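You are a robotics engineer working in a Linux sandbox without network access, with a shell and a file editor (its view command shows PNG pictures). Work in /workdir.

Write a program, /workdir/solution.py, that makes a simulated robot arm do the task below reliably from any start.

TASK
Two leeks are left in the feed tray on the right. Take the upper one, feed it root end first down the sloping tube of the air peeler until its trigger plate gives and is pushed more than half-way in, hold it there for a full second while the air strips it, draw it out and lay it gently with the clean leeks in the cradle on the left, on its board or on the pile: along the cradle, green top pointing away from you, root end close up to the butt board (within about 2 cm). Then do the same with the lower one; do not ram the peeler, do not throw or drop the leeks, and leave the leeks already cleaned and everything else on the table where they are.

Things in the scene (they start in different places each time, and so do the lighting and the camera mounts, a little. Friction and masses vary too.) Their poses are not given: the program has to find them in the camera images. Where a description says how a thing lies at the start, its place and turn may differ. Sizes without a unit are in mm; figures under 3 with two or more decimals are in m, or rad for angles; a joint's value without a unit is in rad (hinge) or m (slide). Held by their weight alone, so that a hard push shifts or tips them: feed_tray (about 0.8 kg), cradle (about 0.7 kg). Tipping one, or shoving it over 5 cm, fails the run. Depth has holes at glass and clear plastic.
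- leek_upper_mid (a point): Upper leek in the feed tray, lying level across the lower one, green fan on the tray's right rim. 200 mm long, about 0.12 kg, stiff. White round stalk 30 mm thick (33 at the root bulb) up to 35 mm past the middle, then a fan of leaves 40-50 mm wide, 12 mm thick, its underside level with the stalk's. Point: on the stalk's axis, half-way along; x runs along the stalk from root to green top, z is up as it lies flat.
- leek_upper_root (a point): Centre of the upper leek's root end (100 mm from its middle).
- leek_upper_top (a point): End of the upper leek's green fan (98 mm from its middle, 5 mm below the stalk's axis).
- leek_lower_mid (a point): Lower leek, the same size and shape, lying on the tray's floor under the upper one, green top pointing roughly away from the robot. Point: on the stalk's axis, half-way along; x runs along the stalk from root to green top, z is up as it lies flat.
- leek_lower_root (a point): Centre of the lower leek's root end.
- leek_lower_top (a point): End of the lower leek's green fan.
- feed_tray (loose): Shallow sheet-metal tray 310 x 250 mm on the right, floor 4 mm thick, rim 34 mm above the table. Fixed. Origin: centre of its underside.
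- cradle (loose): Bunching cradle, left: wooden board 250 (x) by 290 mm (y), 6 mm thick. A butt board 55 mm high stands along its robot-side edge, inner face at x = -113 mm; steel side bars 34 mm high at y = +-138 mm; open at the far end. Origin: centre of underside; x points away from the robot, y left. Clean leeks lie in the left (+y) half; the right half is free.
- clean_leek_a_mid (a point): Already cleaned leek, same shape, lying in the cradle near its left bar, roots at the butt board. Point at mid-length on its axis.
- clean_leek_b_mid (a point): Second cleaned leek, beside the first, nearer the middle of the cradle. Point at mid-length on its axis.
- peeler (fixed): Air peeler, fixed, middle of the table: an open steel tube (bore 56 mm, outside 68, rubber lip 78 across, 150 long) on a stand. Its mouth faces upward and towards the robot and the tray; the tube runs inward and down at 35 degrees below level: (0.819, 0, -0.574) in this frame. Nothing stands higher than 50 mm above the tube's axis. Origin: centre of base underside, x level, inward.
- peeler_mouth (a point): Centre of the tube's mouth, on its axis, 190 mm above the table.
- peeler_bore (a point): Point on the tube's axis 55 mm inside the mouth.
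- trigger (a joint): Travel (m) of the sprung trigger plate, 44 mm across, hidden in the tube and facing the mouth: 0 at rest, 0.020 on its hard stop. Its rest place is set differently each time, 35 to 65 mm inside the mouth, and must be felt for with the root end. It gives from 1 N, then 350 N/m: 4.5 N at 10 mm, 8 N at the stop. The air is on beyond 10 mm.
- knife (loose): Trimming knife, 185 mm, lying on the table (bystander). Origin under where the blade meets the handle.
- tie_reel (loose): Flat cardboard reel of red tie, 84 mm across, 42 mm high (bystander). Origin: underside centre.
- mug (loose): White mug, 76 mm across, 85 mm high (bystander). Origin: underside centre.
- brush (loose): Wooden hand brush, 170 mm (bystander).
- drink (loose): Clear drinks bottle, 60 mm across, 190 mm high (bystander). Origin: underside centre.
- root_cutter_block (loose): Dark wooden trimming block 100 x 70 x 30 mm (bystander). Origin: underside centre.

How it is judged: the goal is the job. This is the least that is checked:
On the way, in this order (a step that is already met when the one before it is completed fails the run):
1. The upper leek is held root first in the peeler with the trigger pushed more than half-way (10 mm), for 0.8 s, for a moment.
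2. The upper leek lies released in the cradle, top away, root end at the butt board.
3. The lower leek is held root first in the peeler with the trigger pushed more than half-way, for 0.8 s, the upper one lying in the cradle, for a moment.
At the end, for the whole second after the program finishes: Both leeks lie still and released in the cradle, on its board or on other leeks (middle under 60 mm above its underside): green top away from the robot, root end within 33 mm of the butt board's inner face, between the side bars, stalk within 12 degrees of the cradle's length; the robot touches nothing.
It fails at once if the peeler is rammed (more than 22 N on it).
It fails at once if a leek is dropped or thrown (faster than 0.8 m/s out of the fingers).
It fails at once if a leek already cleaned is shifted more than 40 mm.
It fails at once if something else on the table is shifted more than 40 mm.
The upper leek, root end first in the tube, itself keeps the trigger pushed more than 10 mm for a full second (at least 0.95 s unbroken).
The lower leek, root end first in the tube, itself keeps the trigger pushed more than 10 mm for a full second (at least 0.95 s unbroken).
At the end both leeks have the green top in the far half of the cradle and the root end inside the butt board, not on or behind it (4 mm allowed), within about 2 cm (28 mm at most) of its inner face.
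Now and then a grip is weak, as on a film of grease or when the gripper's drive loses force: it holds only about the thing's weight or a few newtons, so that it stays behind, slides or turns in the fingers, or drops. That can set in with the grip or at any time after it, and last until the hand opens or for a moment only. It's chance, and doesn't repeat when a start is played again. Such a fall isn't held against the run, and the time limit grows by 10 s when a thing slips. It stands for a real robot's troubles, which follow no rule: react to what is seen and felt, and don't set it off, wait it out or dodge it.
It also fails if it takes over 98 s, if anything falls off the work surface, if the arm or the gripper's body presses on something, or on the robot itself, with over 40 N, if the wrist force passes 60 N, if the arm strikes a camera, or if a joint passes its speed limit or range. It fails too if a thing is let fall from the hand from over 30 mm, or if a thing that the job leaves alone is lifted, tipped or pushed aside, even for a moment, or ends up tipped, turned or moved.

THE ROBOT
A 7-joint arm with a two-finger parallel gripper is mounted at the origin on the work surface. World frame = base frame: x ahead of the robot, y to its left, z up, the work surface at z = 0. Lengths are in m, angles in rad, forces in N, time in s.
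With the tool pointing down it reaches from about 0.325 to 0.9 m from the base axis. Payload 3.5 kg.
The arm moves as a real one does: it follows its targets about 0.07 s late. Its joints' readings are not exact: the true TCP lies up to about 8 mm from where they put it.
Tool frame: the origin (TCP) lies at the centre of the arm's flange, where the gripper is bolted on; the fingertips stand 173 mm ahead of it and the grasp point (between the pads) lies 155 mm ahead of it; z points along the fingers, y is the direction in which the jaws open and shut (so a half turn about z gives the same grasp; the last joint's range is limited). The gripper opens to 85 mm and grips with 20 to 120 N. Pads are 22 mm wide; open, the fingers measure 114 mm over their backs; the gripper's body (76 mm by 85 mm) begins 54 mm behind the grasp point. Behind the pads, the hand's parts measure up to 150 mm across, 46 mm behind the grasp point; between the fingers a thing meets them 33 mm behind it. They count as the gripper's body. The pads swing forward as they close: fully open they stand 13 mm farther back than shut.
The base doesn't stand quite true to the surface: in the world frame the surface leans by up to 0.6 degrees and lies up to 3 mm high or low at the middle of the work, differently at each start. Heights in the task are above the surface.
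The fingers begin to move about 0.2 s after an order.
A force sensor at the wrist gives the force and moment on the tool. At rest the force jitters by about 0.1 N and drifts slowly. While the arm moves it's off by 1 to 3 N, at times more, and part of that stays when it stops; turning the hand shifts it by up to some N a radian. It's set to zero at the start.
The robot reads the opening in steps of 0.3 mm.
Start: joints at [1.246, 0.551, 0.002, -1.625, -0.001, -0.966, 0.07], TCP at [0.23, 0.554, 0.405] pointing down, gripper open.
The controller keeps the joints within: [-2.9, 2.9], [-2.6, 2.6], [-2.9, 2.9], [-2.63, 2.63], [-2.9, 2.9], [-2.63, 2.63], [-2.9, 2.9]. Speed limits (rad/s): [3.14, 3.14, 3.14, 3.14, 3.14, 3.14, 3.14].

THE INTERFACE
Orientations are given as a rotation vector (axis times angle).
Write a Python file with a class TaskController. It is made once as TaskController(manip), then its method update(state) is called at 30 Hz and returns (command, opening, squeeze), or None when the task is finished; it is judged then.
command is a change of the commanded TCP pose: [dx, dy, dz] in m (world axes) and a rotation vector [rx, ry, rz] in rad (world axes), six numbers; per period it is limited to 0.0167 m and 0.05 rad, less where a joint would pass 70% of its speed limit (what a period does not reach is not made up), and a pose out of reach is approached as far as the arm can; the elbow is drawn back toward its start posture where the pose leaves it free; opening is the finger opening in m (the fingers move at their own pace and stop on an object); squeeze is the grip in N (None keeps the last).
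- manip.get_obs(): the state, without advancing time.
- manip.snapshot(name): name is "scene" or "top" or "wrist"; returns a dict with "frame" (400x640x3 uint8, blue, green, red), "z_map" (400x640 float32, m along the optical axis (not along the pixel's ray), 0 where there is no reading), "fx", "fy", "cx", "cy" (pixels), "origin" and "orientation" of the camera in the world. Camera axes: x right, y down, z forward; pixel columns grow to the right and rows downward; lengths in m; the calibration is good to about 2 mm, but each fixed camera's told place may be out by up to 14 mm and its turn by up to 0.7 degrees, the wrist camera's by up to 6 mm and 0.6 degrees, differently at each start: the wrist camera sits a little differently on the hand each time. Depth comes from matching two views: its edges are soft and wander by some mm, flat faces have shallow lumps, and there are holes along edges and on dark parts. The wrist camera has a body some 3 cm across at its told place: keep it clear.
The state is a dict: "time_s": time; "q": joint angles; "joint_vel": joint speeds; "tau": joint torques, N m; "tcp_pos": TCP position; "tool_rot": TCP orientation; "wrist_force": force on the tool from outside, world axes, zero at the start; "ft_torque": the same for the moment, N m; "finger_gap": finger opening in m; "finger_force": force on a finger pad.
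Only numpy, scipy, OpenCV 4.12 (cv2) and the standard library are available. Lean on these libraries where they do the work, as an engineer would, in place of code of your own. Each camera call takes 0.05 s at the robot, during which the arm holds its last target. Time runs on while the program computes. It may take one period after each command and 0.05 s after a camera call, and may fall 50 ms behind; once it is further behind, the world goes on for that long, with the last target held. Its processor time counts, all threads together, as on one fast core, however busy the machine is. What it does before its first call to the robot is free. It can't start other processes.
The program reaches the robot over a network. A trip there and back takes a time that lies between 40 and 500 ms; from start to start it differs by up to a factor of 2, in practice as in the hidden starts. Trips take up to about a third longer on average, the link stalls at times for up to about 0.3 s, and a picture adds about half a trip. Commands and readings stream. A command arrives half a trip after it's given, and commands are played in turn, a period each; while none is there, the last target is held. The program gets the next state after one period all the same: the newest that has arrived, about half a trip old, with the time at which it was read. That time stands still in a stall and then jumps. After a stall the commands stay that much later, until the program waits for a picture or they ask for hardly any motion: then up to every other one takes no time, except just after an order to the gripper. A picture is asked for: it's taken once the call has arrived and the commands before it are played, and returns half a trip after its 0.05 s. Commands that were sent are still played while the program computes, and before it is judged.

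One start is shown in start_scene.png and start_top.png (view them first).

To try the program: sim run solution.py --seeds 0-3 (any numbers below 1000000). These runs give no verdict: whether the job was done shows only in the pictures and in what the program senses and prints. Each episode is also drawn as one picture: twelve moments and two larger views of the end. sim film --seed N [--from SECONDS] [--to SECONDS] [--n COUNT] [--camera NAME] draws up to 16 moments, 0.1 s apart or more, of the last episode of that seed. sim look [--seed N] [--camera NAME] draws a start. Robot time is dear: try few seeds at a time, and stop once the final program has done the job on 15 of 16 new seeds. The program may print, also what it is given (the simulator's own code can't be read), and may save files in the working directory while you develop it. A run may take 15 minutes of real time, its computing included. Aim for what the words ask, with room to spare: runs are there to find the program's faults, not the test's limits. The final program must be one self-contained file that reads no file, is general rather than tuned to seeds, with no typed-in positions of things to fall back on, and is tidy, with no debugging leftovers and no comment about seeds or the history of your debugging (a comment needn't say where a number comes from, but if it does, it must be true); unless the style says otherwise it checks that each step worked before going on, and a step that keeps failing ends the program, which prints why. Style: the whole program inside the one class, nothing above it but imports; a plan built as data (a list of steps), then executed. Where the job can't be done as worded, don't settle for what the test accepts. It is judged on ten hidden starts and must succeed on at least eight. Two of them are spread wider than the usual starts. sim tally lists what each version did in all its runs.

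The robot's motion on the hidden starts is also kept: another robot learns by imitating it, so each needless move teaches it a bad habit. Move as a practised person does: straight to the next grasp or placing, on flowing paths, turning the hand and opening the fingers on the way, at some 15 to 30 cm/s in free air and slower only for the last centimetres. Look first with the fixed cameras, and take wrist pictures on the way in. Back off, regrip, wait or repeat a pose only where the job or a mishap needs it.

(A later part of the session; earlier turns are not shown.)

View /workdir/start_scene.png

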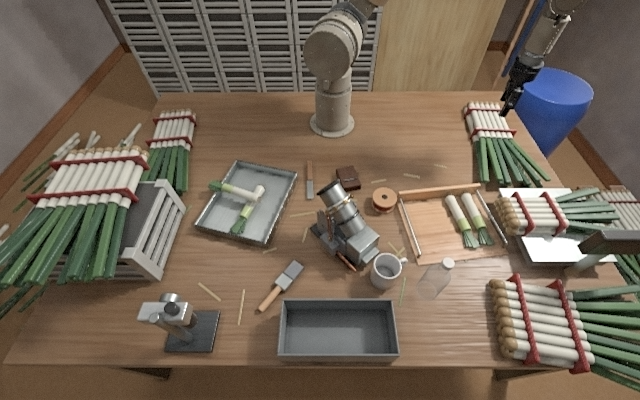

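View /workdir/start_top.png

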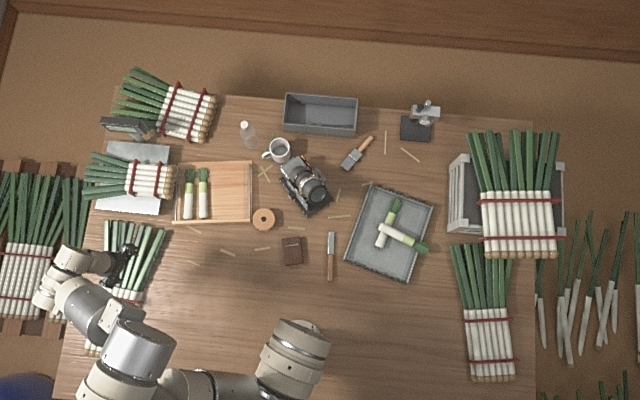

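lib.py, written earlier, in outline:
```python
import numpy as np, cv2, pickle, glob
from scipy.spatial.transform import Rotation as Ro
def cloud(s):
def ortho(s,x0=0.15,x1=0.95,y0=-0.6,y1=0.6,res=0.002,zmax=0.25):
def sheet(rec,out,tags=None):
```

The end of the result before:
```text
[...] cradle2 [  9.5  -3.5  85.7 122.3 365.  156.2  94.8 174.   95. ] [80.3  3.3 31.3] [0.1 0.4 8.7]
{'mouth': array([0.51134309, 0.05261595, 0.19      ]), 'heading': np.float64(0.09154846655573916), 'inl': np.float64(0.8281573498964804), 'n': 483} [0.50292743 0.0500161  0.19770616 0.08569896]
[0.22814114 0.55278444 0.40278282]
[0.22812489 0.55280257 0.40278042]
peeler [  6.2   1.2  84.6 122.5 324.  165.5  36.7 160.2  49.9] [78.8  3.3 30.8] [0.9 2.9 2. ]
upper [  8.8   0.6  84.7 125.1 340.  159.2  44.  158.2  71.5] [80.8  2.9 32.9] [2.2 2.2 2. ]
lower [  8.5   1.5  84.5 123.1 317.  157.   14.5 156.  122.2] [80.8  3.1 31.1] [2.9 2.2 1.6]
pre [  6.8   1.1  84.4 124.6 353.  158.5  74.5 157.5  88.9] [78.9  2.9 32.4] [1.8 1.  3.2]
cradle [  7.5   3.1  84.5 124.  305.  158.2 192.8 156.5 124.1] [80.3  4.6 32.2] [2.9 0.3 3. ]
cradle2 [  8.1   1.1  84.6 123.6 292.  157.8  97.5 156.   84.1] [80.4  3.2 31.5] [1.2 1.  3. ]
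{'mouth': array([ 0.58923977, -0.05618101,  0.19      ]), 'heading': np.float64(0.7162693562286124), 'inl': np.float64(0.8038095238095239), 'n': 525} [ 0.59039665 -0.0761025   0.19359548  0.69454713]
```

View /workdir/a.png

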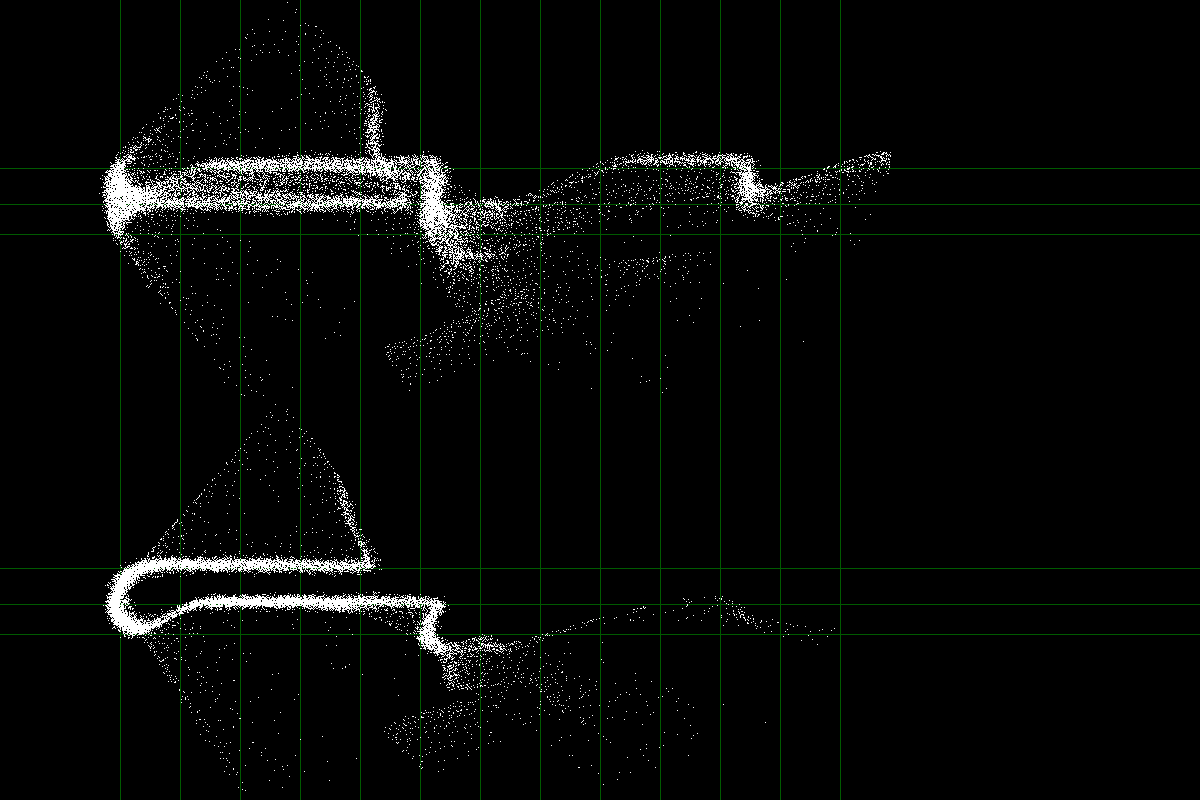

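```bash
cd /workdir; cat > solution.py <<'E'
import cv2
import numpy as np
from scipy.optimize import least_squares
from scipy.spatial import cKDTree
from scipy.spatial.transform import Rotation


class TaskController:
    """Takes two leeks from the tray, through the air peeler, into the cradle.

    A hand pose is (x, y, z, yaw, pitch) of the grip point, where a held leek's axis runs. Yaw is
    not wrapped, so that it also tells which way the last joint is wound. A leek is a dict with
    its "mid" point and its "axis" from root to top. Steps are generators of commands.
    """

    class Fault(Exception):
        """A step did not work; the arguments are the kind of remedy and the reason."""

    # Robot
    DT = 1 / 30
    GRIP = np.array([0.0, 0.0, 0.162])       # grip point in the tool frame
    PAD_SIDE, PAD_HEEL = 0.011, 0.122        # tool x of the open pads' sides, tool z of their heels
    FAST, NEAR, SLOW = 0.27, 0.10, 0.03      # m/s
    TURN_RATE = 1.35                         # rad/s
    GRASP_OPENING, RELEASE_OPENING, SQUEEZE = 0.062, 0.046, 50.0
    # Spheres around the hand and the wrist camera: x, y, z from the grip point, radius
    HAND = np.array([[0, -0.03, -0.012, 0.018], [0, 0.03, -0.012, 0.018], [0, -0.048, -0.055, 0.026],
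                     [0, 0.048, -0.055, 0.026], [0, 0, -0.1, 0.05], [0, 0, -0.16, 0.055],
                     [0, 0, -0.22, 0.06], [0.08, 0, -0.135, 0.025]])

    # Leek, along its axis from the middle
    RADIUS, ROOT, BAND_START, BAND_END = 0.015, -0.1, -0.005, 0.035
    GRASP_AT = 0.008

    # Peeler
    SLOPE, MOUTH_HEIGHT, BORE_RADIUS, TUBE_RADIUS = np.radians(35), 0.19, 0.028, 0.034
    PRELOAD, SPRING = 1.0, 350.0
    PUSH, PUSH_LEAST, HOLD_TIME = 0.015, 0.012, 1.15

    # Cradle, in its own frame
    BUTT_FACE, BUTT_MIDDLE, BAR_Y, BOARD_TOP = -0.113, -0.119, 0.138, 0.006
    ROOT_GAP, PITCH_OF_SLOTS = 0.012, 0.062

    # Steps to run after a fault, before the leek's pending leg is taken up again
    REMEDIES = {"unseen": ["search", "grasp"], "missed": ["grasp"], "lost": ["search", "grasp"],
                "slipped": ["set_down", "grasp"], "blocked": ["sight_mouth_again"], "again": []}
    MAX_FAULTS = 5

    def __init__(self, manip):
        self.manip = manip
        self.state = self.pose = None
        self.opening, self.squeeze = 0.085, self.SQUEEZE
        self.mount, self.mount_error = None, np.zeros(3)
        self.leeks, self.peeled, self.laid = {}, set(), []
        self.held = None                     # the leek in the hand, in the tool frame
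        self.side = 1                        # +1: tool x points to the root, -1: to the top
        self.way_out = []                    # legs that the next motion has to start with
        self.plan = [("survey", None), ("sight_peeler", None)]
        for leek in ("upper", "lower"):
            self.plan += [(step, leek) for step in ("grasp", "present", "peel", "carry", "lay")]
        self.plan.append(("retire", None))
        self.commands = self.execute()

    def update(self, state):
        self.state = state
        command = next(self.commands, None)
        return None if command is None else (command, self.opening, self.squeeze)

    def execute(self):
        todo, faults = list(self.plan), {}
        while todo:
            step, leek = todo.pop(0)
            try:
                yield from getattr(self, step)(leek)
            except self.Fault as fault:
                kind, reason = fault.args
                faults[leek] = faults.get(leek, 0) + 1
                print(f"{self.state['time_s']:.1f} s, {step} {leek or ''}: {reason}")
                if kind not in self.REMEDIES or faults[leek] > self.MAX_FAULTS:
                    print("Giving up: " + reason)
                    return
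                pending = ["carry", "lay"] if leek in self.peeled else ["present", "peel", "carry", "lay"]
                todo = [(s, leek) for s in self.REMEDIES[kind] + pending] + [t for t in todo if t[1] != leek]
        print("Both leeks are peeled and lie in the cradle.")

    # ------------------------------------------------------------------ steps

    def survey(self, _):
        """Find everything roughly with the fixed cameras; calibrate the wrist camera."""
        for _ in range(3):
            top, scene = self.look("top"), self.look("scene")
            sighted = self.find_leeks(top), self.find_leeks(scene)
            leeks = self.merge(*sighted)
            feed = [leek for leek in leeks if leek["mid"][1] < 0][:2]
            clean = [leek for leek in leeks if leek["mid"][1] > 0 and leek["axis"][0] > 0.7][:2]
            self.peeler = self.find_peeler(scene)
            if len(feed) == 2 and clean and self.peeler:
                break
            yield np.zeros(6)
        else:
            raise self.Fault("fatal", "the fixed cameras do not show the leeks and the peeler")
        self.leeks["lower"], self.leeks["upper"] = sorted(feed, key=lambda leek: leek["mid"][2])
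        self.tray_spot = dict(self.leeks["lower"])
        self.others = [leek for leek in sighted[0] + sighted[1] if not any(self.same(leek, f) for f in feed)]
        self.cradle = self.guess_cradle(clean)
        self.obstacles = self.find_obstacles(top, scene)
        self.calibrate_wrist()
        self.pose = self.measured_pose()

    def sight_peeler(self, _):
        """Measure the tube's mouth with the wrist camera, in passing on the way to the tray."""
        yaw = np.mean([self.pose[3], self.choose_turn("upper")[1]])
        beside = self.peeler["mouth"] - 0.025 * self.direction(yaw) - 0.075 * self.direction(yaw - np.pi / 2)
        yield from self.move(self.route(np.r_[beside + (0, 0, 0.12), yaw, 0]))
        self.measure_mouth()
        self.pose = self.measured_pose()

    def sight_mouth_again(self, _):
        """Measure the mouth anew, looking past the held leek."""
        yaw = self.pose[3]
        beside = self.peeler["mouth"] - 0.025 * self.direction(yaw) + 0.075 * self.direction(self.peeler["heading"] - np.pi / 2)
        yield from self.move(self.route(np.r_[beside + (0, 0, 0.12), yaw, 0]))
        self.measure_mouth()

    def grasp(self, name):
        """Come in over the leek, measure it, and close on the stalk near its middle."""
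        self.opening, self.squeeze = self.GRASP_OPENING, self.SQUEEZE
        self.side, yaw = self.choose_turn(name)
        hover = np.r_[self.leeks[name]["mid"] + (0, 0, 0.095), yaw, 0]
        yield from self.move(self.route(hover))
        leek = self.measure_lying(self.look("wrist"), self.leeks[name])
        if leek is None:
            raise self.Fault("unseen", "the leek is not where it was expected")
        self.leeks[name] = leek
        if name == "lower" and self.same(leek, self.tray_spot):
            self.tray_spot = leek
        toward = -self.side * leek["axis"]
        pitch = np.clip(-np.arcsin(toward[2]), -0.5, 0.5)
        grip = np.r_[leek["mid"] + self.GRASP_AT * leek["axis"], yaw + self.wrap(self.heading(toward) - yaw), pitch]
        self.way_out = [(self.raised(grip, 0.07), 0.18)]
        yield from self.move([(self.raised(grip, 0.05), 0.2), (self.raised(grip, 0.012), 0.15), (grip, 0.06)], limit=15)
        self.opening = 0.0
        yield from self.wait(lambda: self.state["finger_force"] > 0.4 * self.SQUEEZE, 1.2)
        if not 0.024 < self.state["finger_gap"] < 0.037:
            yield from self.let_go(self.GRASP_OPENING)
            raise self.Fault("missed", "the fingers did not close on the stalk")
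        self.pose = self.measured_pose()
        turn = self.attitude(grip).inv()
        self.held = dict(mid=turn.apply(leek["mid"] - grip[:3]), axis=turn.apply(leek["axis"]))

    def present(self, name):
        """Bring the root end before the mouth and check how the leek sits in the hand."""
        yield from self.move(self.route(self.in_tube(-0.065)) + [(self.in_tube(-0.03), 0.18)])
        self.way_out = [(self.in_tube(-0.06), 0.15)]
        self.measure_held(self.look("wrist"))
        slide, tilt = self.offset_in_hand()
        if not -0.008 < slide < 0.018 or abs(tilt) > 0.25:
            raise self.Fault("slipped", "the leek has moved in the fingers")

    def peel(self, name):
        """Feel for the trigger, push it three quarters in, and hold it there.

        The trigger's travel is read from its spring force, against the force felt in the free
        part of the tube. The plate's rest depth follows from each reading; it creeps if the leek
        slides in the fingers.
        """
        inward = self.direction(self.peeler["heading"], self.SLOPE)
        origin, along = self.in_tube(0.0), np.r_[inward, 0, 0]
        self.way_out = [(origin - 0.06 * along, 0.16)]
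        lead_in = self.trajectory([(origin - 0.008 * along, 0.08), (origin + 0.01 * along, 0.05), (origin + 0.04 * along, 0.03)], 0.3)
        lead_in = [pose for pose in lead_in if (pose - origin) @ along < 0.016]
        yield from self.follow(lead_in, limit=6.0, stop=False)
        if self.pressed:
            raise self.Fault("blocked", "the root end met the mouth")
        depth, speed, aside = (self.pose - origin) @ along, self.SLOW, np.zeros(5)
        free, recent, first_rest, since, last_time = [], [], None, None, None
        goal, deadline = 0.078, self.state["time_s"] + 9
        while self.state["time_s"] < deadline:
            self.check_grip()
            now, reached = self.state["time_s"], (self.measured_pose() - origin) @ along
            if now != last_time:
                last_time = now
                recent = recent[-3:] + [np.r_[self.state["wrist_force"], reached]]
                if reached < 0.027 or len(free) < 4:
                    free.append(self.state["wrist_force"])
                force = np.mean(recent, 0)[:3] - np.median(free[-16:], 0)
                push = -force @ inward
                across = force + push * inward
                travel = (push - self.PRELOAD) / self.SPRING
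                rest = np.mean(recent, 0)[3] - travel
                if push > 12 or np.linalg.norm(across) > 10:
                    raise self.Fault("blocked", "the leek jams in the tube")
                if np.linalg.norm(across) > 2.5:
                    aside[:3] += 0.0003 * across / np.linalg.norm(across)
                if push < 0.9:
                    first_rest, goal = None, 0.078
                elif push > 1.5:
                    first_rest = rest if first_rest is None else first_rest
                    goal = min(rest + self.PUSH, 0.088)
                    if rest - first_rest > 0.009:
                        raise self.Fault("slipped", "the leek slides back instead of pushing the trigger")
                if travel < self.PUSH_LEAST:
                    since = None
                    if reached > goal - 0.001:
                        raise self.Fault("slipped", "the trigger is not felt at full depth")
                elif since is None:
                    since = now
                elif now - since > self.HOLD_TIME:
                    self.peeled.add(name)
                    self.way_out = [(origin + aside - 0.035 * along, 0.16)]
                    return
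            wanted = np.clip(6 * (min(goal, reached + 0.016) - depth), -0.01, self.SLOW)
            speed += 0.5 * ((0.0 if since and abs(goal - depth) < 0.001 else wanted) - speed)
            depth += speed * self.DT
            yield self.command_to(origin + aside + depth * along)
        raise self.Fault("slipped", "the trigger does not stay pushed")

    def carry(self, name):
        """Take the leek over its place in the cradle; measure the cradle and the leek in hand."""
        place = self.in_cradle()
        if self.cradle["measured"]:
            yield from self.move(self.route(self.raised(place, 0.13)) + [(self.raised(place, 0.085), 0.2)])
            view = self.look("wrist")
        else:
            place[:3] -= 0.06 * self.direction(self.cradle["heading"])
            yield from self.move(self.route(self.raised(place, 0.18)))
            view = self.look("wrist")
            self.measure_cradle(view)
        self.measure_held(view)
        slide, tilt = self.offset_in_hand()
        if abs(slide) > 0.05 or abs(tilt) > 0.45:
            raise self.Fault("slipped", "the leek has moved in the fingers")

    def lay(self, name):
        """Lower the leek on to the board, let go, and check how it lies."""
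        place = self.in_cradle()
        above = self.raised(place, 0.075)
        legs = [(above, 0.22), (self.raised(place, 0.045), 0.12), (self.raised(place, 0.01), self.NEAR), (place, self.SLOW)]
        yield from self.move(legs, limit=5.0)
        self.way_out = [(above, 0.18)]
        if self.pose[2] - place[2] > 0.012:
            raise self.Fault("again", "the leek met something above the board")
        expected = self.held_in_world()
        yield from self.let_go(self.RELEASE_OPENING)
        leek = self.measure_lying(self.look("wrist"), expected)
        self.leeks[name] = leek or expected
        if leek is None:
            raise self.Fault("missed", "the laid leek is not seen between the fingers")
        lengthwise = self.direction(self.cradle["heading"])
        gap = (leek["mid"] + self.ROOT * leek["axis"] - self.cradle["origin"]) @ lengthwise - self.BUTT_FACE
        if not -0.002 < gap < 0.022 or leek["axis"] @ lengthwise < np.cos(np.radians(9)):
            raise self.Fault("missed", "the leek does not lie square at the butt board")
        self.laid.append(leek)
        self.pose = self.measured_pose()

    def retire(self, _):
        yield from self.move([(self.raised(self.pose, 0.12), 0.2)])

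    def set_down(self, name):
        """Lay a badly held leek back in the tray, so that it can be gripped afresh."""
        spot = self.tray_spot
        axis = self.direction(self.heading(spot["axis"]))
        mid = spot["mid"].copy()
        if name == "upper":
            mid += 0.07 * np.cross((0, 0, 1), axis)
        poses = [self.pose_for(mid + self.ROOT * a, self.heading(-a), 0.0) for a in (axis, -axis)]
        place = min(poses, key=lambda pose: abs(pose[3] - self.pose[3]))
        place[4] = np.clip(place[4], -0.4, 0.4)
        place[2] = mid[2] + 0.002
        yield from self.move(self.route(self.raised(place, 0.14)))
        self.squeeze = 20.0
        yield from self.move([(self.raised(place, 0.025), self.NEAR), (place, self.SLOW)], limit=10.0)
        self.leeks[name] = self.held_in_world()
        yield from self.let_go(self.GRASP_OPENING)
        self.way_out = [(self.raised(self.pose, 0.07), 0.18)]

    def search(self, name):
        """Find a leek that has got away, with the fixed cameras."""
        self.held, self.opening = None, self.GRASP_OPENING
        if self.way_out:
            yield from self.move(self.route(self.way_out.pop()[0]))
        yield from self.wait(lambda: False, 0.4)
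        known = self.others + self.laid + ([self.leeks["lower"]] if name == "upper" else [])
        for attempt in range(2):
            sighted = [[leek for leek in self.find_leeks(self.look(camera)) if not any(self.same(leek, k) for k in known)]
                       for camera in ("top", "scene")]
            found = self.merge(*sighted) or [leek for leek in sighted[0] + sighted[1] if leek["score"] > 0.45]
            if found:
                self.leeks[name] = max(found, key=lambda leek: leek["score"])
                return
            if attempt == 0:
                bearing = -np.copysign(0.9, self.pose[1])
                yield from self.move(self.route(np.r_[0.45 * self.direction(bearing) + (0, 0, 0.33), bearing, 0]))
        raise self.Fault("fatal", "the leek cannot be found")

    # ------------------------------------------------------------------ poses

    @staticmethod
    def wrap(angle):
        return (angle + np.pi) % (2 * np.pi) - np.pi

    @staticmethod
    def heading(vector):
        return np.arctan2(vector[1], vector[0])

    @staticmethod
    def direction(heading, slope=0.0):
        return np.array([np.cos(heading) * np.cos(slope), np.sin(heading) * np.cos(slope), -np.sin(slope)])

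    @staticmethod
    def raised(pose, height):
        return pose + (0, 0, height, 0, 0)

    @staticmethod
    def attitude(pose):
        yaw, pitch = pose[..., 3], pose[..., 4]
        return Rotation.from_euler("ZYX", np.stack([yaw, pitch, np.full_like(yaw, np.pi)], -1))

    def measured_pose(self):
        turn = Rotation.from_rotvec(self.state["tool_rot"])
        yaw, pitch, _ = turn.as_euler("ZYX")
        wound = yaw if self.pose is None else self.pose[3]
        return np.r_[self.state["tcp_pos"] + turn.apply(self.GRIP), wound + self.wrap(yaw - wound), pitch]

    def wind(self, heading, point, previous):
        """The winding of a heading that the wrist reaches best from a previous yaw: (cost, yaw)."""
        bearing = self.heading(point)
        options = []
        for laps in (-1, 0, 1):
            twist = self.wrap(heading - bearing) + 2 * np.pi * laps
            if abs(twist) < np.radians(184):
                options.append((abs(bearing + twist - previous) + 4 * max(abs(twist) - np.radians(160), 0), bearing + twist))
        return min(options)

    def choose_turn(self, name):
        """Of the two hand turns that give the grasp, the one with the least turning: (side, yaw)."""
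        leek = self.leeks[name]
        stations = [(self.heading(-leek["axis"]), leek["mid"])]
        if name not in self.peeled:
            stations.append((self.peeler["heading"], self.peeler["mouth"]))
        stations.append((self.cradle["heading"] + np.pi, self.slot()))
        options = []
        for side in (1, -1):
            costs, yaws = [], [self.pose[3]]
            for heading, point in stations:
                cost, yaw = self.wind(heading + np.pi * (side < 0), point, yaws[-1])
                costs.append(cost)
                yaws.append(yaw)
            options.append((sum(costs), side, yaws[1]))
        return min(options)[1:]

    def offset_in_hand(self):
        """How far the held leek has slid root-ward from the intended grip, and how far it has tilted."""
        return -self.held["mid"] @ self.held["axis"] - self.GRASP_AT, np.arcsin(self.held["axis"][2])

    def held_in_world(self):
        turn = self.attitude(self.pose)
        return dict(mid=self.pose[:3] + turn.apply(self.held["mid"]), axis=turn.apply(self.held["axis"]))

    def pose_for(self, root, heading, slope):
        """The hand pose that puts the held leek's root end at a point, aimed by heading and slope."""
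        yaw = self.wind(heading + np.pi * (self.side < 0), root, self.pose[3])[1]
        pose = np.r_[root, yaw, self.side * (slope + self.offset_in_hand()[1])]
        pose[:3] -= self.attitude(pose).apply(self.held["mid"] + self.ROOT * self.held["axis"])
        return pose

    def in_tube(self, depth):
        heading = self.peeler["heading"]
        pose = self.pose_for(self.peeler["mouth"], heading, self.SLOPE)
        pose[:3] += depth * self.direction(heading, self.SLOPE)
        return pose

    def slot(self):
        """Where the next leek's root end belongs: beside the last leek, at the butt board."""
        y = max(self.cradle["last_y"] - self.PITCH_OF_SLOTS * (1 + len(self.laid)), 0.046 - self.BAR_Y)
        local = (self.BUTT_FACE + self.ROOT_GAP, y, self.BOARD_TOP + self.RADIUS + 0.001)
        return self.cradle["origin"] + Rotation.from_euler("z", self.cradle["heading"]).apply(local)

    def in_cradle(self):
        return self.pose_for(self.slot(), self.cradle["heading"] + np.pi, 0.0)

    # ------------------------------------------------------------------ motion

    def route(self, goal):
        """Legs from here to a goal: the way out first, then arched as little as obstacles allow."""
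        legs, self.way_out = self.way_out, []
        start = legs[-1][0] if legs else self.pose
        best = None
        for arch in np.arange(0, 0.2, 0.02):
            vias = [start + share * (goal - start) for share in (0.25, 0.75)]
            for via in vias:
                via[2] = min(via[2] + arch, max(via[2], 0.33))
                via[:2] *= max(1, 0.4 / np.linalg.norm(via[:2]))
            room = self.clearance(self.trajectory([(pose, self.FAST) for pose in vias + [goal]], start=start)[::2])
            if best is None or room > best[0] + 0.003:
                best = room, vias
            if room > 0.03:
                break
        return legs + [(pose, self.FAST) for pose in best[1] + [goal]]

    def clearance(self, poses):
        """Least distance between the obstacles and the hand, with its leek, over some poses."""
        spheres = self.HAND
        if self.held:
            stalk = self.held["mid"] + np.outer(np.linspace(-0.085, 0.085, 7), self.held["axis"])
            spheres = np.r_[spheres, np.c_[stalk, np.full(7, 0.02)]]
        centres = poses[:, None, :3] + np.einsum("nij,kj->nki", self.attitude(poses).as_matrix(), spheres[:, :3])
        return (self.obstacles.query(centres, distance_upper_bound=0.1)[0] - spheres[:, 3]).min()

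    def trajectory(self, legs, ease=0.45, start=None):
        """One pose a period along (pose, speed) legs; a moving average rounds corners and ends."""
        poses, times = [self.pose if start is None else start], [0.0]
        for pose, speed in legs:
            step = pose - poses[-1]
            times.append(times[-1] + max(np.linalg.norm(step[:3]) / speed, np.linalg.norm(step[3:]) / self.TURN_RATE, 1e-3))
            poses.append(pose)
        window = np.hanning(int(ease / self.DT) + 2)[1:-1]
        ticks = np.arange(2 - len(window), np.ceil(times[-1] / self.DT) + len(window)) * self.DT
        return np.stack([np.convolve(np.interp(ticks, times, column), window / window.sum(), "valid")
                         for column in np.transpose(poses)], 1)

    def command_to(self, pose):
        old, new = self.attitude(self.pose), self.attitude(pose)
        shift = pose[:3] - new.apply(self.GRIP) - self.pose[:3] + old.apply(self.GRIP)
        self.pose = pose
        return np.r_[shift, (new * old.inv()).as_rotvec()]

    def move(self, legs, limit=None):
        yield from self.follow(self.trajectory(legs), limit)

    def follow(self, poses, limit=None, stop=True):
        """Play poses. Brake if the leek is lost; back off if the force changes by more than the limit."""
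        forces, self.pressed = [], False
        for pose in poses:
            step = pose - self.pose
            yield self.command_to(pose)
            if self.held and self.state["finger_gap"] < 0.02:
                for share in np.linspace(1, 0, 8)[1:]:
                    yield self.command_to(self.pose + share * step)
                self.check_grip()
            forces.append(self.state["wrist_force"])
            if limit and len(forces) > 6 and (np.linalg.norm(forces[-3:] - np.median(forces[:-3], 0), axis=1) > limit).all():
                self.pressed = True
                for back in np.linspace(self.pose, self.measured_pose(), 4)[1:]:
                    yield self.command_to(back)
                return

    def wait(self, done, timeout):
        end = self.state["time_s"] + timeout
        while not done() and self.state["time_s"] < end:
            yield np.zeros(6)

    def let_go(self, opening):
        self.held, self.opening = None, opening
        yield from self.wait(lambda: self.state["finger_gap"] > opening - 0.008, 1.5)

    def check_grip(self):
        if self.state["finger_gap"] < 0.02:
            raise self.Fault("lost", "the leek is no longer between the fingers")

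    # ------------------------------------------------------------------ cameras

    def look(self, camera):
        """Take a picture; it comes back with a world point for each pixel."""
        view = self.manip.snapshot(camera)
        self.state = self.manip.get_obs()
        view = dict(view, turn=Rotation.from_rotvec(view["orientation"]).as_matrix(), valid=view["z_map"] > 0)
        if camera == "wrist":
            if self.mount is None:
                tool = Rotation.from_rotvec(self.state["tool_rot"]).as_matrix()
                self.mount = tool.T @ view["turn"], (view["origin"] - self.state["tcp_pos"]) @ tool
            view["tool"] = view["turn"] @ self.mount[0].T
            view["grip"] = view["origin"] + view["tool"] @ (self.GRIP - self.mount[1])
            view["origin"] = view["origin"] - view["tool"] @ self.mount_error
        depth = view["z_map"]
        rows, columns = np.indices(depth.shape, np.float32)
        local = cv2.merge([(columns - np.float32(view["cx"])) / np.float32(view["fx"]) * depth,
                           (rows - np.float32(view["cy"])) / np.float32(view["fy"]) * depth, depth])
        view["points"] = cv2.transform(local, np.c_[view["turn"], view["origin"]])
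        if camera != "wrist":
            self.level(view)
        return view

    @staticmethod
    def level(view):
        """Shift a fixed camera's points so that their z is the height above the table."""
        points = view["points"]
        table = points[::4, ::4][view["valid"][::4, ::4]]
        table = table[(abs(table - (0.5, 0, 0)) < (0.35, 0.6, 0.04)).all(1)]
        basis, keep = np.c_[table[:, :2], np.ones(len(table))], np.ones(len(table), bool)
        for _ in range(6):
            plane = np.linalg.lstsq(basis[keep], table[keep, 2], rcond=None)[0]
            error = abs(table[:, 2] - basis @ plane)
            keep = error < 2.7 * np.median(error[keep])
        points[..., 2] -= points[..., 0] * plane[0] + points[..., 1] * plane[1] + plane[2]

    @staticmethod
    def project(view, points):
        local = (points - view["origin"]) @ view["turn"]
        return local[..., :2] / local[..., 2:] * (view["fx"], view["fy"]) + (view["cx"], view["cy"])

    @staticmethod
    def colours(view):
        """Per pixel: greenness, yellowness, green and blue."""
        blue, green, red = cv2.split(cv2.GaussianBlur(view["frame"], (3, 3), 0.6).astype(np.float32) + 1)
        return cv2.merge([1 - (red + blue) / (2 * green), (red - blue) / green, green, blue])

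    @staticmethod
    def mode(values, width):
        """The value around which most of the values lie."""
        values = np.sort(values)
        counts = np.searchsorted(values, values + width) - np.searchsorted(values, values - width)
        return values[abs(values - values[counts.argmax()]) < width].mean()

    def calibrate_wrist(self):
        """Find the wrist camera's mounting error from where it sees the open pads."""
        view = self.look("wrist")
        points = (view["points"][view["valid"] & (view["z_map"] < 0.19)] - view["grip"]) @ view["tool"] + self.GRIP
        points = points[(abs(points - (0, 0, 0.135)) < (0.03, 0.06, 0.03)).all(1)]
        pads = points[abs(points[:, 2] - 0.142) < 0.012]
        if min((pads[:, 1] < 0).sum(), (pads[:, 1] > 0).sum()) < 100:
            raise self.Fault("fatal", "the wrist camera does not show the fingers")
        left, right = self.mode(pads[pads[:, 1] < 0, 1], 0.001), self.mode(pads[pads[:, 1] > 0, 1], 0.001)
        edges = points[abs(abs(points[:, 1] - (left + right) / 2) - (right - left) / 2 - 0.0035) < 0.0025]
        x = self.mode(edges[abs(edges[:, 2] - 0.142) < 0.012, 0], 0.001)
        z = self.mode(edges[(abs(edges[:, 0] - x + 0.0042) < 0.0027) & (edges[:, 2] < 0.135), 2], 0.001)
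        self.mount_error = np.clip([x - self.PAD_SIDE, (left + right) / 2, z - self.PAD_HEEL], -0.007, 0.007)

    # ------------------------------------------------------------------ rough finding, fixed cameras

    def find_leeks(self, view):
        """Match the pattern of white stalk, pale green band and dark fan around each greenish point."""
        colours = self.colours(view)
        seeds = view["points"][(colours[..., 0] > 0.08) & (abs(colours[..., 1] - 0.2) < 0.13) & view["valid"]]
        seeds = seeds[(abs(seeds - (0.53, 0, 0.14)) < (0.35, 0.58, 0.13)).all(1)]
        seeds = seeds[np.unique(np.floor(seeds[:, :2] / 0.007) @ [1, 1000], return_index=True)[1]]
        white = np.linspace(-0.108, -0.028, 6)
        patches = [(white, (-0.008, 0.008)), (white, (-0.024, 0.024)),
                   ((-0.012, 0.0, 0.012), (-0.008, 0.008)), ((-0.01, 0.01), (-0.025, 0.025)),
                   ((0.027, 0.048, 0.07), (-0.011, 0.011)), ((0.095, 0.11), (-0.011, 0.011))]

        def score(centres, headings):
            pixel = self.project(view, centres)
            dx, dy = [100 * (self.project(view, centres + 0.01 * e) - pixel) for e in np.eye(3)[:2]]
            seen = []
            for along, across in patches:
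                offsets = np.outer(np.add.outer(along, 1j * np.array(across)), np.exp(1j * headings))
                at = pixel[:, None] + dx[:, None] * offsets.real.reshape(-1, 1) + dy[:, None] * offsets.imag.reshape(-1, 1)
                found = cv2.remap(colours, at.astype(np.float32), None, cv2.INTER_LINEAR, borderMode=cv2.BORDER_REPLICATE)
                seen.append(found.reshape(len(centres), *offsets.shape, 4).mean(1).transpose(2, 0, 1))
            stalk, beside_stalk, band, beside_band, fan, beyond = seen
            cues = [(band[0] - np.maximum(stalk[0], beside_band[0]) - 0.01) / 0.06,
                    (fan[0] - np.maximum(stalk[0], beyond[0]) - 0.02) / 0.09,
                    (0.92 - fan[2] / band[2]) / 0.18,
                    (band[2] / stalk[2] - 0.65) / 0.1,
                    (0.24 - abs(stalk[1])) / 0.08,
                    (1.02 - beside_stalk[3] / stalk[3]) / 0.15]
            return np.tanh(np.clip(cues, 0, None)).prod(0)

        if not len(seeds):
            return []
        leeks, headings = [], np.radians(np.arange(0, 360, 10))
        scores, pixels = score(seeds, headings), self.project(view, seeds)
        while scores.max() > 0.12 and len(leeks) < 8:
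            i, j = np.unravel_index(scores.argmax(), scores.shape)
            apart = np.linalg.norm(pixels - pixels[i], axis=1) * np.linalg.norm(seeds[i] - view["origin"]) / view["fx"]
            scores[apart < 0.033] = 0
            centres = np.median(seeds[apart < 0.012], 0) + 0.002 * np.mgrid[-5:6, -5:6, 0:1].reshape(3, -1).T
            fine = headings[j] + np.radians(np.arange(-10, 11, 2))
            local = score(centres, fine)
            weight = np.clip(local - 0.85 * local.max(), 1e-9, None)
            axis = self.direction(np.average(fine, 0, weight.sum(0)))
            mid = np.average(centres, 0, weight.sum(1)) - (self.BAND_START + self.BAND_END) / 2 * axis - (0, 0, 0.008)
            leeks.append(dict(mid=mid, axis=axis, score=local.max()))
        return leeks

    @staticmethod
    def same(one, other):
        """Whether two sightings are of one leek, within the fixed cameras' errors."""
        return np.linalg.norm(one["mid"] - other["mid"]) < 0.047 and one["axis"] @ other["axis"] > 0.93

    def merge(self, first, second):
        """The leeks that both cameras see, or that one sees beyond doubt, the surest first."""
        leeks, unpaired = [], list(second)
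        for leek in first:
            twins = [i for i, other in enumerate(unpaired) if self.same(leek, other)]
            if twins:
                twin = unpaired.pop(min(twins, key=lambda i: np.linalg.norm(unpaired[i]["mid"] - leek["mid"])))
                leek = dict(mid=(leek["mid"] + twin["mid"]) / 2, score=leek["score"] + twin["score"],
                            axis=self.direction(self.heading(leek["axis"] + twin["axis"])))
            leeks.append(leek)
        return sorted((leek for leek in leeks + unpaired if leek["score"] > 0.55), key=lambda leek: -leek["score"])

    def find_peeler(self, view):
        """Fit the sloping tube to the largest patch at the height of its mouth."""
        points = view["points"]
        tall = view["valid"] & (abs(points - np.float32((0.6, 0, 0.195))) < np.float32((0.25, 0.35, 0.045))).all(2)
        count, labels, stats, _ = cv2.connectedComponentsWithStats(tall.astype(np.uint8))
        if count < 2:
            return None
        tube = points[labels == 1 + stats[1:, cv2.CC_STAT_AREA].argmax()][::2].astype(float)

        def error(x):
            offsets = tube - (x[0], x[1], self.MOUTH_HEIGHT)
            return np.linalg.norm(np.cross(offsets, self.direction(x[2], self.SLOPE)), axis=1) - self.TUBE_RADIUS

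        starts = [np.r_[(np.median(tube, 0) - 0.06 * self.direction(h))[:2], h] for h in np.radians([-10, 30, 70])]
        fit = min((least_squares(error, x, loss="cauchy", f_scale=0.003, x_scale=[1, 1, 10]) for x in starts),
                  key=lambda result: result.cost)
        if np.mean(abs(fit.fun) < 0.005) < 0.5:
            return None
        return dict(mouth=np.r_[fit.x[:2], self.MOUTH_HEIGHT], heading=fit.x[2])

    def guess_cradle(self, clean):
        """Place the cradle roughly by the clean leeks, which lie in its left half, roots at the butt board."""
        heading = self.heading(sum(leek["axis"] for leek in clean))
        last_y = self.BAR_Y / 3
        last = min(clean, key=lambda leek: leek["mid"][1])["mid"]
        origin = last - last_y * self.direction(heading + np.pi / 2)
        return dict(origin=origin * (1, 1, 0), heading=heading, last_y=last_y, measured=False)

    @staticmethod
    def find_obstacles(top, scene):
        """Tall things that both cameras see, filled in down to the table."""
        clouds = []
        for view in (top, scene):
            points = view["points"][view["valid"]]
            points = points[(abs(points - np.float32((0.58, 0, 0.165))) < np.float32((0.3, 0.7, 0.085))).all(1)]
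            clouds.append(points[np.unique(np.floor(points / 0.012) @ [1, 1e3, 1e6], return_index=True)[1]])
        points = clouds[1][cKDTree(clouds[0]).query(clouds[1])[0] < 0.025]
        return cKDTree(np.concatenate([points * (1, 1, share) for share in (1, 0.8, 0.6, 0.4, 0.2)]))

    # ------------------------------------------------------------------ close measuring, wrist camera

    def measure_mouth(self):
        """Fit the bore, the outer wall and the lip's face."""
        view = self.look("wrist")
        points = view["points"][::3, ::3][view["valid"][::3, ::3]].astype(float)
        inward = self.direction(self.peeler["heading"], self.SLOPE)
        points = points[np.linalg.norm(points - self.peeler["mouth"] - 0.015 * inward, axis=1) < 0.072]
        if len(points) < 200:
            raise self.Fault("fatal", "the wrist camera does not show the peeler's mouth")
        points = points[::1 + len(points) // 1200]
        to_camera = view["origin"] - points

        def error(x):
            axis = self.direction(x[3], self.SLOPE)
            depth = (points - x[:3]) @ axis
            radial = points - x[:3] - np.outer(depth, axis)
            radius = np.linalg.norm(radial, axis=1)
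            outer = np.einsum("ij,ij->i", radial, to_camera) > 0
            wall = np.hypot(radius - np.where(outer, self.TUBE_RADIUS, self.BORE_RADIUS), np.minimum(depth, 0))
            lip = np.hypot(depth, np.maximum(abs(radius - 0.0335) - 0.0055, 0))
            return np.r_[np.minimum(wall, lip), 0.05 * self.wrap(x[3] - self.peeler["heading"])]

        x = np.r_[self.peeler["mouth"], self.peeler["heading"]]
        for scale in (0.012, 0.004, 0.0015):
            fit = least_squares(error, x, loss="cauchy", f_scale=scale, x_scale=[1, 1, 1, 10], max_nfev=15)
            x = fit.x
        if np.mean(fit.fun < 0.002) < 0.45:
            raise self.Fault("fatal", "the peeler's mouth does not match its model")
        self.peeler = dict(mouth=x[:3], heading=x[3])

    def stalk_points(self, view):
        """Points that have the colour of a stalk: (points, greenness, whether in the pale green band)."""
        colours = self.colours(view)[::2, ::2]
        greenness, yellowness, green = colours[..., 0], colours[..., 1], colours[..., 2]
        band = (greenness > 0.075) & (yellowness > 0.6 * greenness) & (yellowness < 0.4)
        keep = view["valid"][::2, ::2] & (band | (abs(greenness) < 0.075) & (abs(yellowness) < 0.2)) & (green > 55)
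        return view["points"][::2, ::2][keep].astype(float), greenness[keep], band[keep]

    def fit_stalk(self, view, points, greenness, mid, axis):
        """Fit the round stalk near a guess; place it lengthwise by the start of the green band."""
        for reach in (0.028, 0.02):
            along = (points - mid) @ axis
            radial = points - mid - np.outer(along, axis)
            radius = np.linalg.norm(radial, axis=1)
            facing = np.einsum("ij,ij->i", radial, view["origin"] - points) / np.linalg.norm(view["origin"] - points, axis=1)
            near = points[(along > -0.075) & (along < self.BAND_END - 0.003) & (radius < reach) & (facing > 0.35 * radius)]
            if len(near) < 100:
                return None
            near = near[::1 + len(near) // 500]
            normals = np.linalg.svd(axis[None])[2][1:]

            def line(x):
                tilted = axis + x[2:] @ normals
                return mid + x[:2] @ normals, tilted / np.linalg.norm(tilted)

            def error(x):
                point, vector = line(x)
                return np.linalg.norm(np.cross(near - point, vector), axis=1) - self.RADIUS

            fit = least_squares(error, np.zeros(4), loss="cauchy", f_scale=0.001, x_scale=[1, 1, 20, 20], max_nfev=15)
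            mid, axis = line(fit.x)
        along = (points - mid) @ axis
        skin = abs(np.linalg.norm(np.cross(points - mid, axis), axis=1) - self.RADIUS) < 0.002
        along, greenness = along[skin], greenness[skin]
        places = np.arange(-0.07, 0.07, 0.0005)
        before, after = [abs(along - places[:, None] - shift) < 0.003 for shift in (-0.003, 0.003)]
        rise = after @ greenness / (after.sum(1) + 2) - before @ greenness / (before.sum(1) + 2)
        rise[np.minimum(before.sum(1), after.sum(1)) < 20] = 0
        if np.mean(abs(fit.fun) < 0.002) < 0.55 or rise.max() < 0.045:
            return None
        return dict(mid=mid + (places[rise.argmax()] - self.BAND_START) * axis, axis=axis)

    def measure_lying(self, view, guess):
        """Measure a lying leek, starting from the green band nearest to a guess."""
        points, greenness, band = self.stalk_points(view)
        to_band = (self.BAND_START + self.BAND_END) / 2 * guess["axis"]
        centre = guess["mid"] + to_band + (0, 0, 0.012)
        patch = points[band & (points[:, 2] > 0.012)]
        for reach in (0.045, 0.03, 0.03):
            near = patch[np.linalg.norm(patch - centre, axis=1) < reach]
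            if len(near) < 40:
                return None
            centre = np.median(near, 0)
        close = np.linalg.norm(points - centre, axis=1) < 0.13
        return self.fit_stalk(view, points[close], greenness[close], centre - to_band - (0, 0, 0.012), guess["axis"])

    def measure_held(self, view):
        """Measure how the leek sits between the pads."""
        self.check_grip()
        points, greenness, _ = self.stalk_points(view)
        local = (points - view["grip"]) @ view["tool"]
        close = (abs(local[:, 1]) < 0.017) & (np.linalg.norm(local, axis=1) < 0.13)
        ridge = local[close & (abs(local[:, 1]) < 0.005)]
        leek = None
        if len(ridge) > 30:
            axis = np.linalg.svd((ridge - ridge.mean(0)) * (1, 0, 1), full_matrices=False)[2][0]
            axis *= -self.side * np.sign(axis[0])
            on_axis = ridge.mean(0) + self.RADIUS * self.side * np.cross((0, 1, 0), axis)
            mid = on_axis - (on_axis @ axis + self.GRASP_AT) * axis
            self.held = dict(mid=mid, axis=axis)
            leek = self.fit_stalk(view, points[close], greenness[close], view["grip"] + view["tool"] @ mid, view["tool"] @ axis)
        if leek is None:
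            raise self.Fault("slipped", "the leek's green band is not seen at the fingers")
        self.held = dict(mid=(leek["mid"] - view["grip"]) @ view["tool"], axis=leek["axis"] @ view["tool"])

    def measure_cradle(self, view):
        """Fit the butt board's top edge and the side bars; find the last of the clean leeks."""
        points = view["points"][::2, ::2][view["valid"][::2, ::2]].astype(float) - self.cradle["origin"]

        def turned(cloud, heading):
            return cloud @ Rotation.from_euler("z", heading).as_matrix()

        heading = self.cradle["heading"]
        points = points[(abs(turned(points, heading)) < (0.17, 0.19, 0.075)).all(1)]
        board = points[(abs(turned(points, heading)) < (0.08, 0.1, 0.025)).all(1)]
        if len(board) < 200:
            raise self.Fault("again", "the wrist camera does not show the cradle")
        base = self.mode(board[:, 2], 0.002) - self.BOARD_TOP
        points[:, 2] -= base
        local = turned(points, heading)
        butt = points[(abs(local[:, 2] - 0.054) < 0.004) & (local[:, 0] < -0.07) & (abs(local[:, 1]) < 0.13)]
        bars = points[(abs(local[:, 2] - 0.031) < 0.005) & (abs(local[:, 0]) < 0.08) & (local[:, 1] < -0.09)]
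        if min(len(butt), len(bars)) < 40:
            raise self.Fault("again", "the wrist camera does not show the butt board and the side bar")

        def error(x):
            return np.r_[turned(butt, x[2])[:, 0] - x[0] - self.BUTT_MIDDLE, turned(bars, x[2])[:, 1] - x[1] + self.BAR_Y]

        starts = [np.array([self.mode(turned(butt, h)[:, 0], 0.006) - self.BUTT_MIDDLE,
                            self.mode(turned(bars, h)[:, 1], 0.005) + self.BAR_Y, h])
                  for h in heading + np.radians(np.arange(-9, 10, 3))]
        start = max(starts, key=lambda x: np.sum(abs(error(x)) < 0.006))
        x = least_squares(error, start, loss="cauchy", f_scale=0.005, x_scale=[1, 1, 10]).x
        local = turned(points, x[2]) - (x[0], x[1], 0)
        stalks = local[(abs(local - (-0.045, 0, 0.034)) < (0.045, 0.12, 0.008)).all(1), 1]
        counts, edges = np.histogram(stalks, np.arange(-0.12, 0.121, 0.004))
        last_y = edges[np.argmax(counts > 0.3 * counts.max())] + 0.012 if len(stalks) > 100 else self.cradle["last_y"]
        origin = self.cradle["origin"] + turned(np.array([x[0], x[1], base]), -x[2])
        self.cradle = dict(origin=origin, heading=x[2], last_y=last_y, measured=True)
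E
cat > off.py <<'E'
from lib import *
import time,solution
T=solution.TaskController
class M:
    def __init__(s): s.cur=None
    def snapshot(s,n): return s.cur[0]
    def get_obs(s): return s.cur[1]
def mk():
    m=M();c=T(m);return m,c
np.set_printoptions(precision=4,suppress=True,linewidth=200)
E
cat > v.py <<'E'
from off import *
for f,g in zip(sorted(glob.glob('data/v*')),('data/g0_875.pkl','data/g2_1250.pkl')):
    r=pickle.load(open(f,'rb'));d=pickle.load(open(g,'rb'));m,c=mk()
    class M2:
        def snapshot(s,n): return d[n]
        def get_obs(s): return d['state']
    c.manip=M2();t=time.time();list(c.survey(None));print('survey',time.time()-t,c.mount_error,c.leeks,c.cradle,c.obstacles.n);c.manip=m
    S={tag:(w,st) for tag,n,w,st in r['shots']}
    m.cur=S['peeler'];t=time.time();c.measure_mouth();print(time.time()-t,c.peeler)
    for k in('upper','lower'):
        m.cur=S[k];t=time.time();v=c.look('wrist');l=c.measure_lying(v,c.leeks[k]);print(k,time.time()-t,l)
        p=v['points'][v['valid']];col=c.colours(v)[v['valid']];s=(p-l['mid'])@l['axis'];rr=np.linalg.norm(np.cross(p-l['mid'],l['axis']),axis=1);lat=(p-l['mid'])@np.cross([0,0,1],l['axis'])
        for a in list(np.arange(-.108,-.09,.002))+[-.08,-.05,-.01,0,.02]+list(np.arange(.028,.042,.002))+[.06,.09,.094,.098,.102]:
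            q=(abs(s-a)<.001)&(abs(lat)<.005)&(rr<.02)
            if q.any(): print('   %.3f'%a,q.sum(),'%.4f'%np.median(p[q,2]-l['mid'][2]-a*l['axis'][2]),np.median(col[q],0))
    c0=dict(c.cradle)
    for k in('cradle','cradle2'):
        c.cradle=c0;m.cur=S[k];t=time.time()
        try: c.measure_cradle(c.look('wrist'));print(time.time()-t,c.cradle)
        except Exception as e: print(repr(e))
E
OMP_NUM_THREADS=1 python3 v.py
```

```text
survey 0.14734721183776855 [-0.0015 -0.0033 -0.0004] {'lower': {'mid': array([ 0.5233, -0.2536,  0.0212]), 'score': np.float32(1.3803742), 'axis': array([ 0.9998,  0.0191, -0.    ])}, 'upper': {'mid': array([ 0.4831, -0.3273,  0.0464]), 'score': np.float32(1.4464169), 'axis': array([ 0.0245, -0.9997, -0.    ])}} {'origin': array([0.5502, 0.3308, 0.    ]), 'heading': np.float64(-0.06414241114929393), 'last_y': 0.046000000000000006, 'measured': False} 11540
0.01761603355407715 {'mouth': array([0.5034, 0.0477, 0.1924]), 'heading': np.float64(0.10023622090679439)}
upper 0.02384781837463379 {'mid': array([ 0.4734, -0.3457,  0.0516]), 'axis': array([ 0.0569, -0.9984,  0.0014])}
   -0.108 47 0.0017 [ -0.0041   0.1913 113.     102.    ]
   -0.106 49 -0.0009 [ -0.0047   0.18   109.      99.    ]
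   -0.104 65 -0.0009 [  0.       0.1519 108.      98.    ]
   -0.102 137 0.0095 [  0.0063   0.0625 155.     149.    ]
   -0.100 103 0.0135 [  0.0085   0.0573 168.     162.    ]
   -0.098 107 0.0152 [  0.0091   0.0562 168.     162.    ]
   -0.096 100 0.0160 [  0.0076   0.0571 168.5    162.    ]
   -0.094 100 0.0161 [  0.0068   0.058  167.5    161.    ]
   -0.092 102 0.0161 [  0.0068   0.0583 164.     158.    ]
   -0.080 89 0.0149 [  0.0093   0.0592 163.     157.    ]
   -0.050 89 0.0148 [  0.009    0.0581 168.     161.    ]
   -0.010 62 0.0150 [  0.0097   0.0578 171.5    165.    ]
   0.000 68 0.0151 [  0.1232   0.1662 151.     120.    ]
   0.020 56 0.0150 [  0.1259   0.1677 154.5    122.    ]
   0.028 54 0.0144 [  0.125    0.1667 156.     123.5   ]
   0.030 62 0.0144 [  0.1265   0.1678 158.     125.    ]
   0.032 43 0.0138 [  0.1235   0.1636 157.     124.    ]
   0.034 19 0.0129 [  0.1213   0.1557 160.     128.    ]
   0.036 14 0.0111 [  0.1238   0.15   146.     117.    ]
   0.038 13 0.0085 [  0.1217   0.1463 152.     122.    ]
   0.040 13 0.0064 [  0.132    0.1322 131.     105.    ]
   0.042 14 0.0040 [  0.1359   0.1226 132.5    106.5   ]
   0.060 50 0.0007 [ 0.2113  0.0515 96.     74.    ]
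lower 0.018072843551635742 {'mid': array([ 0.5128, -0.2749,  0.0214]), 'axis': array([ 0.9988,  0.0387, -0.0304])}
   -0.108 10 0.0028 [  0.0019   0.0658 107.     102.5   ]
   -0.106 5 0.0054 [  0.       0.0862 116.     110.    ]
   -0.104 10 0.0073 [  0.0037   0.0537 130.     125.5   ]
   -0.102 8 0.0090 [  0.0038   0.058  138.     133.    ]
   -0.100 15 0.0114 [  0.0067   0.0552 145.     140.    ]
   -0.098 18 0.0134 [  0.0072   0.06   149.5    143.5   ]
   -0.096 33 0.0145 [  0.0097   0.0588 155.     149.    ]
   -0.094 45 0.0150 [  0.0093   0.0573 163.     157.    ]
   -0.092 52 0.0152 [  0.0093   0.0608 163.     156.5   ]
   -0.080 61 0.0145 [  0.0091   0.0714 109.     105.    ]
   -0.010 73 0.0146 [  0.0114   0.0575 175.     168.    ]
   0.000 69 0.0148 [  0.1164   0.1572 162.     131.    ]
   0.020 78 0.0150 [  0.1195   0.1599 160.     128.    ]
   0.028 75 0.0148 [  0.1196   0.1605 159.     127.    ]
   0.030 85 0.0146 [  0.1195   0.1592 159.     127.    ]
   0.032 74 0.0146 [  0.1172   0.1562 160.     128.    ]
   0.034 85 0.0143 [  0.1091   0.1446 169.     138.    ]
   0.036 136 0.0048 [  0.116    0.1225 145.5    120.5   ]
   0.038 74 0.0010 [ 0.1845  0.0698 86.     67.    ]
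   0.040 76 0.0010 [ 0.1813  0.0652 91.     72.    ]
   0.042 75 0.0010 [ 0.1813  0.0543 93.     73.    ]
   0.060 76 0.0011 [  0.1832   0.049  102.      81.    ]
   0.090 81 0.0013 [ 0.1837  0.0412 97.     77.    ]
   0.094 91 0.0012 [ 0.1789  0.0417 97.     77.    ]
   0.098 59 -0.0103 [ 0.1087  0.0154 64.     56.    ]
   0.102 76 -0.0133 [ 0.0077 -0.0308 59.     59.    ]
0.010578393936157227 {'origin': array([0.5366, 0.3395, 0.0018]), 'heading': np.float64(-0.031399775922935434), 'last_y': np.float64(0.032000000000000126), 'measured': True}
0.009419679641723633 {'origin': array([0.5351, 0.3391, 0.0017]), 'heading': np.float64(-0.035691100757317344), 'last_y': np.float64(0.032000000000000126), 'measured': True}
survey 0.13199424743652344 [-0.0031  0.0015  0.0006] {'lower': {'mid': array([ 0.5753, -0.2936,  0.0246]), 'score': np.float32(1.3381469), 'axis': array([ 0.9968,  0.0795, -0.    ])}, 'upper': {'mid': array([ 0.5358, -0.3655,  0.0467]), 'score': np.float32(1.502343), 'axis': array([ 0.2056, -0.9786, -0.    ])}} {'origin': array([0.4702, 0.3644, 0.    ]), 'heading': np.float64(0.08420847781890316), 'last_y': 0.046000000000000006, 'measured': False} 12240
0.01749730110168457 {'mouth': array([ 0.5897, -0.0725,  0.1941]), 'heading': np.float64(0.6886729210708672)}
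upper 0.020304441452026367 {'mid': array([ 0.5181, -0.3791,  0.0493]), 'axis': array([ 0.1887, -0.982 , -0.0056])}
   -0.108 65 -0.0014 [ 0.      0.2524 88.     75.    ]
   -0.106 94 -0.0011 [ 0.0049  0.2739 88.     76.    ]
   -0.104 82 0.0034 [ 0.0115  0.2822 85.     72.    ]
   -0.102 86 0.0095 [  0.0105   0.0728 178.5    171.    ]
   -0.100 109 0.0127 [  0.011    0.0582 185.     178.    ]
   -0.098 116 0.0145 [  0.0104   0.0542 185.5    178.5   ]
   -0.096 116 0.0158 [  0.0107   0.0551 183.     177.    ]
   -0.094 116 0.0160 [  0.0116   0.0571 175.     168.    ]
   -0.092 116 0.0162 [  0.0117   0.0578 173.     166.    ]
   -0.080 112 0.0152 [  0.012    0.0599 167.     160.    ]
   -0.050 91 0.0146 [  0.0123   0.0581 163.     156.    ]
   -0.010 68 0.0147 [  0.012    0.0595 168.     161.    ]
   0.000 76 0.0145 [  0.1274   0.1645 154.     122.    ]
   0.020 70 0.0145 [  0.1275   0.1634 153.     121.    ]
   0.028 73 0.0143 [  0.1291   0.1656 151.     119.    ]
   0.030 55 0.0142 [  0.1291   0.1656 151.     119.    ]
   0.032 54 0.0138 [  0.1258   0.1613 151.     120.    ]
   0.034 32 0.0126 [  0.1246   0.1547 140.5    112.    ]
   0.036 28 0.0111 [  0.1298   0.1452 117.5     93.5   ]
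   0.038 26 0.0092 [ 0.1514  0.1373 92.5    72.5   ]
   0.040 22 0.0075 [ 0.2321  0.1381 56.     40.    ]
   0.042 29 0.0051 [ 0.2364  0.0893 56.     40.    ]
   0.060 52 0.0007 [ 0.2083  0.0521 96.     73.    ]
   0.090 45 0.0007 [ 0.2253  0.0549 90.     68.    ]
   0.094 13 -0.0015 [ 0.2079  0.0667 90.     69.    ]
   0.098 9 -0.0051 [ 0.1813  0.0769 91.     71.    ]
   0.102 4 -0.0095 [ 0.1608  0.1006 86.     68.    ]
lower 0.018266677856445312 {'mid': array([ 0.5613, -0.3126,  0.0204]), 'axis': array([ 0.9941,  0.1081, -0.0096])}
   -0.010 64 0.0151 [  0.0124   0.0571 185.     177.    ]
   0.000 59 0.0149 [  0.1214   0.1585 166.     134.    ]
   0.020 72 0.0150 [  0.125    0.1613 154.     123.    ]
   0.028 76 0.0149 [  0.1237   0.1633 147.     117.    ]
   0.030 76 0.0147 [  0.1241   0.1633 146.     116.    ]
   0.032 72 0.0146 [  0.1241   0.1622 146.     116.    ]
   0.034 159 0.0125 [  0.1299   0.1633 129.     102.    ]
   0.036 122 0.0021 [ 0.1741  0.1486 67.     51.    ]
   0.038 65 0.0004 [ 0.2444  0.0851 46.     33.    ]
   0.040 71 0.0006 [ 0.2157  0.0656 56.     42.    ]
   0.042 68 0.0006 [ 0.2132  0.058  62.     47.    ]
   0.060 72 0.0010 [ 0.2209  0.0506 82.     62.    ]
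   0.090 79 0.0009 [ 0.2     0.0515 96.     75.    ]
   0.094 80 0.0007 [ 0.1927  0.051  96.     75.    ]
   0.098 72 -0.0136 [-0.0122  0.     78.     78.5   ]
   0.102 73 -0.0140 [-0.0108  0.     96.     98.    ]
0.009728431701660156 {'origin': array([0.4627, 0.3603, 0.0057]), 'heading': np.float64(0.12466130861605842), 'last_y': np.float64(0.032000000000000126), 'measured': True}
0.01148843765258789 {'origin': array([0.4609, 0.3614, 0.0054]), 'heading': np.float64(0.10734082351177106), 'last_y': np.float64(0.032000000000000126), 'measured': True}
```

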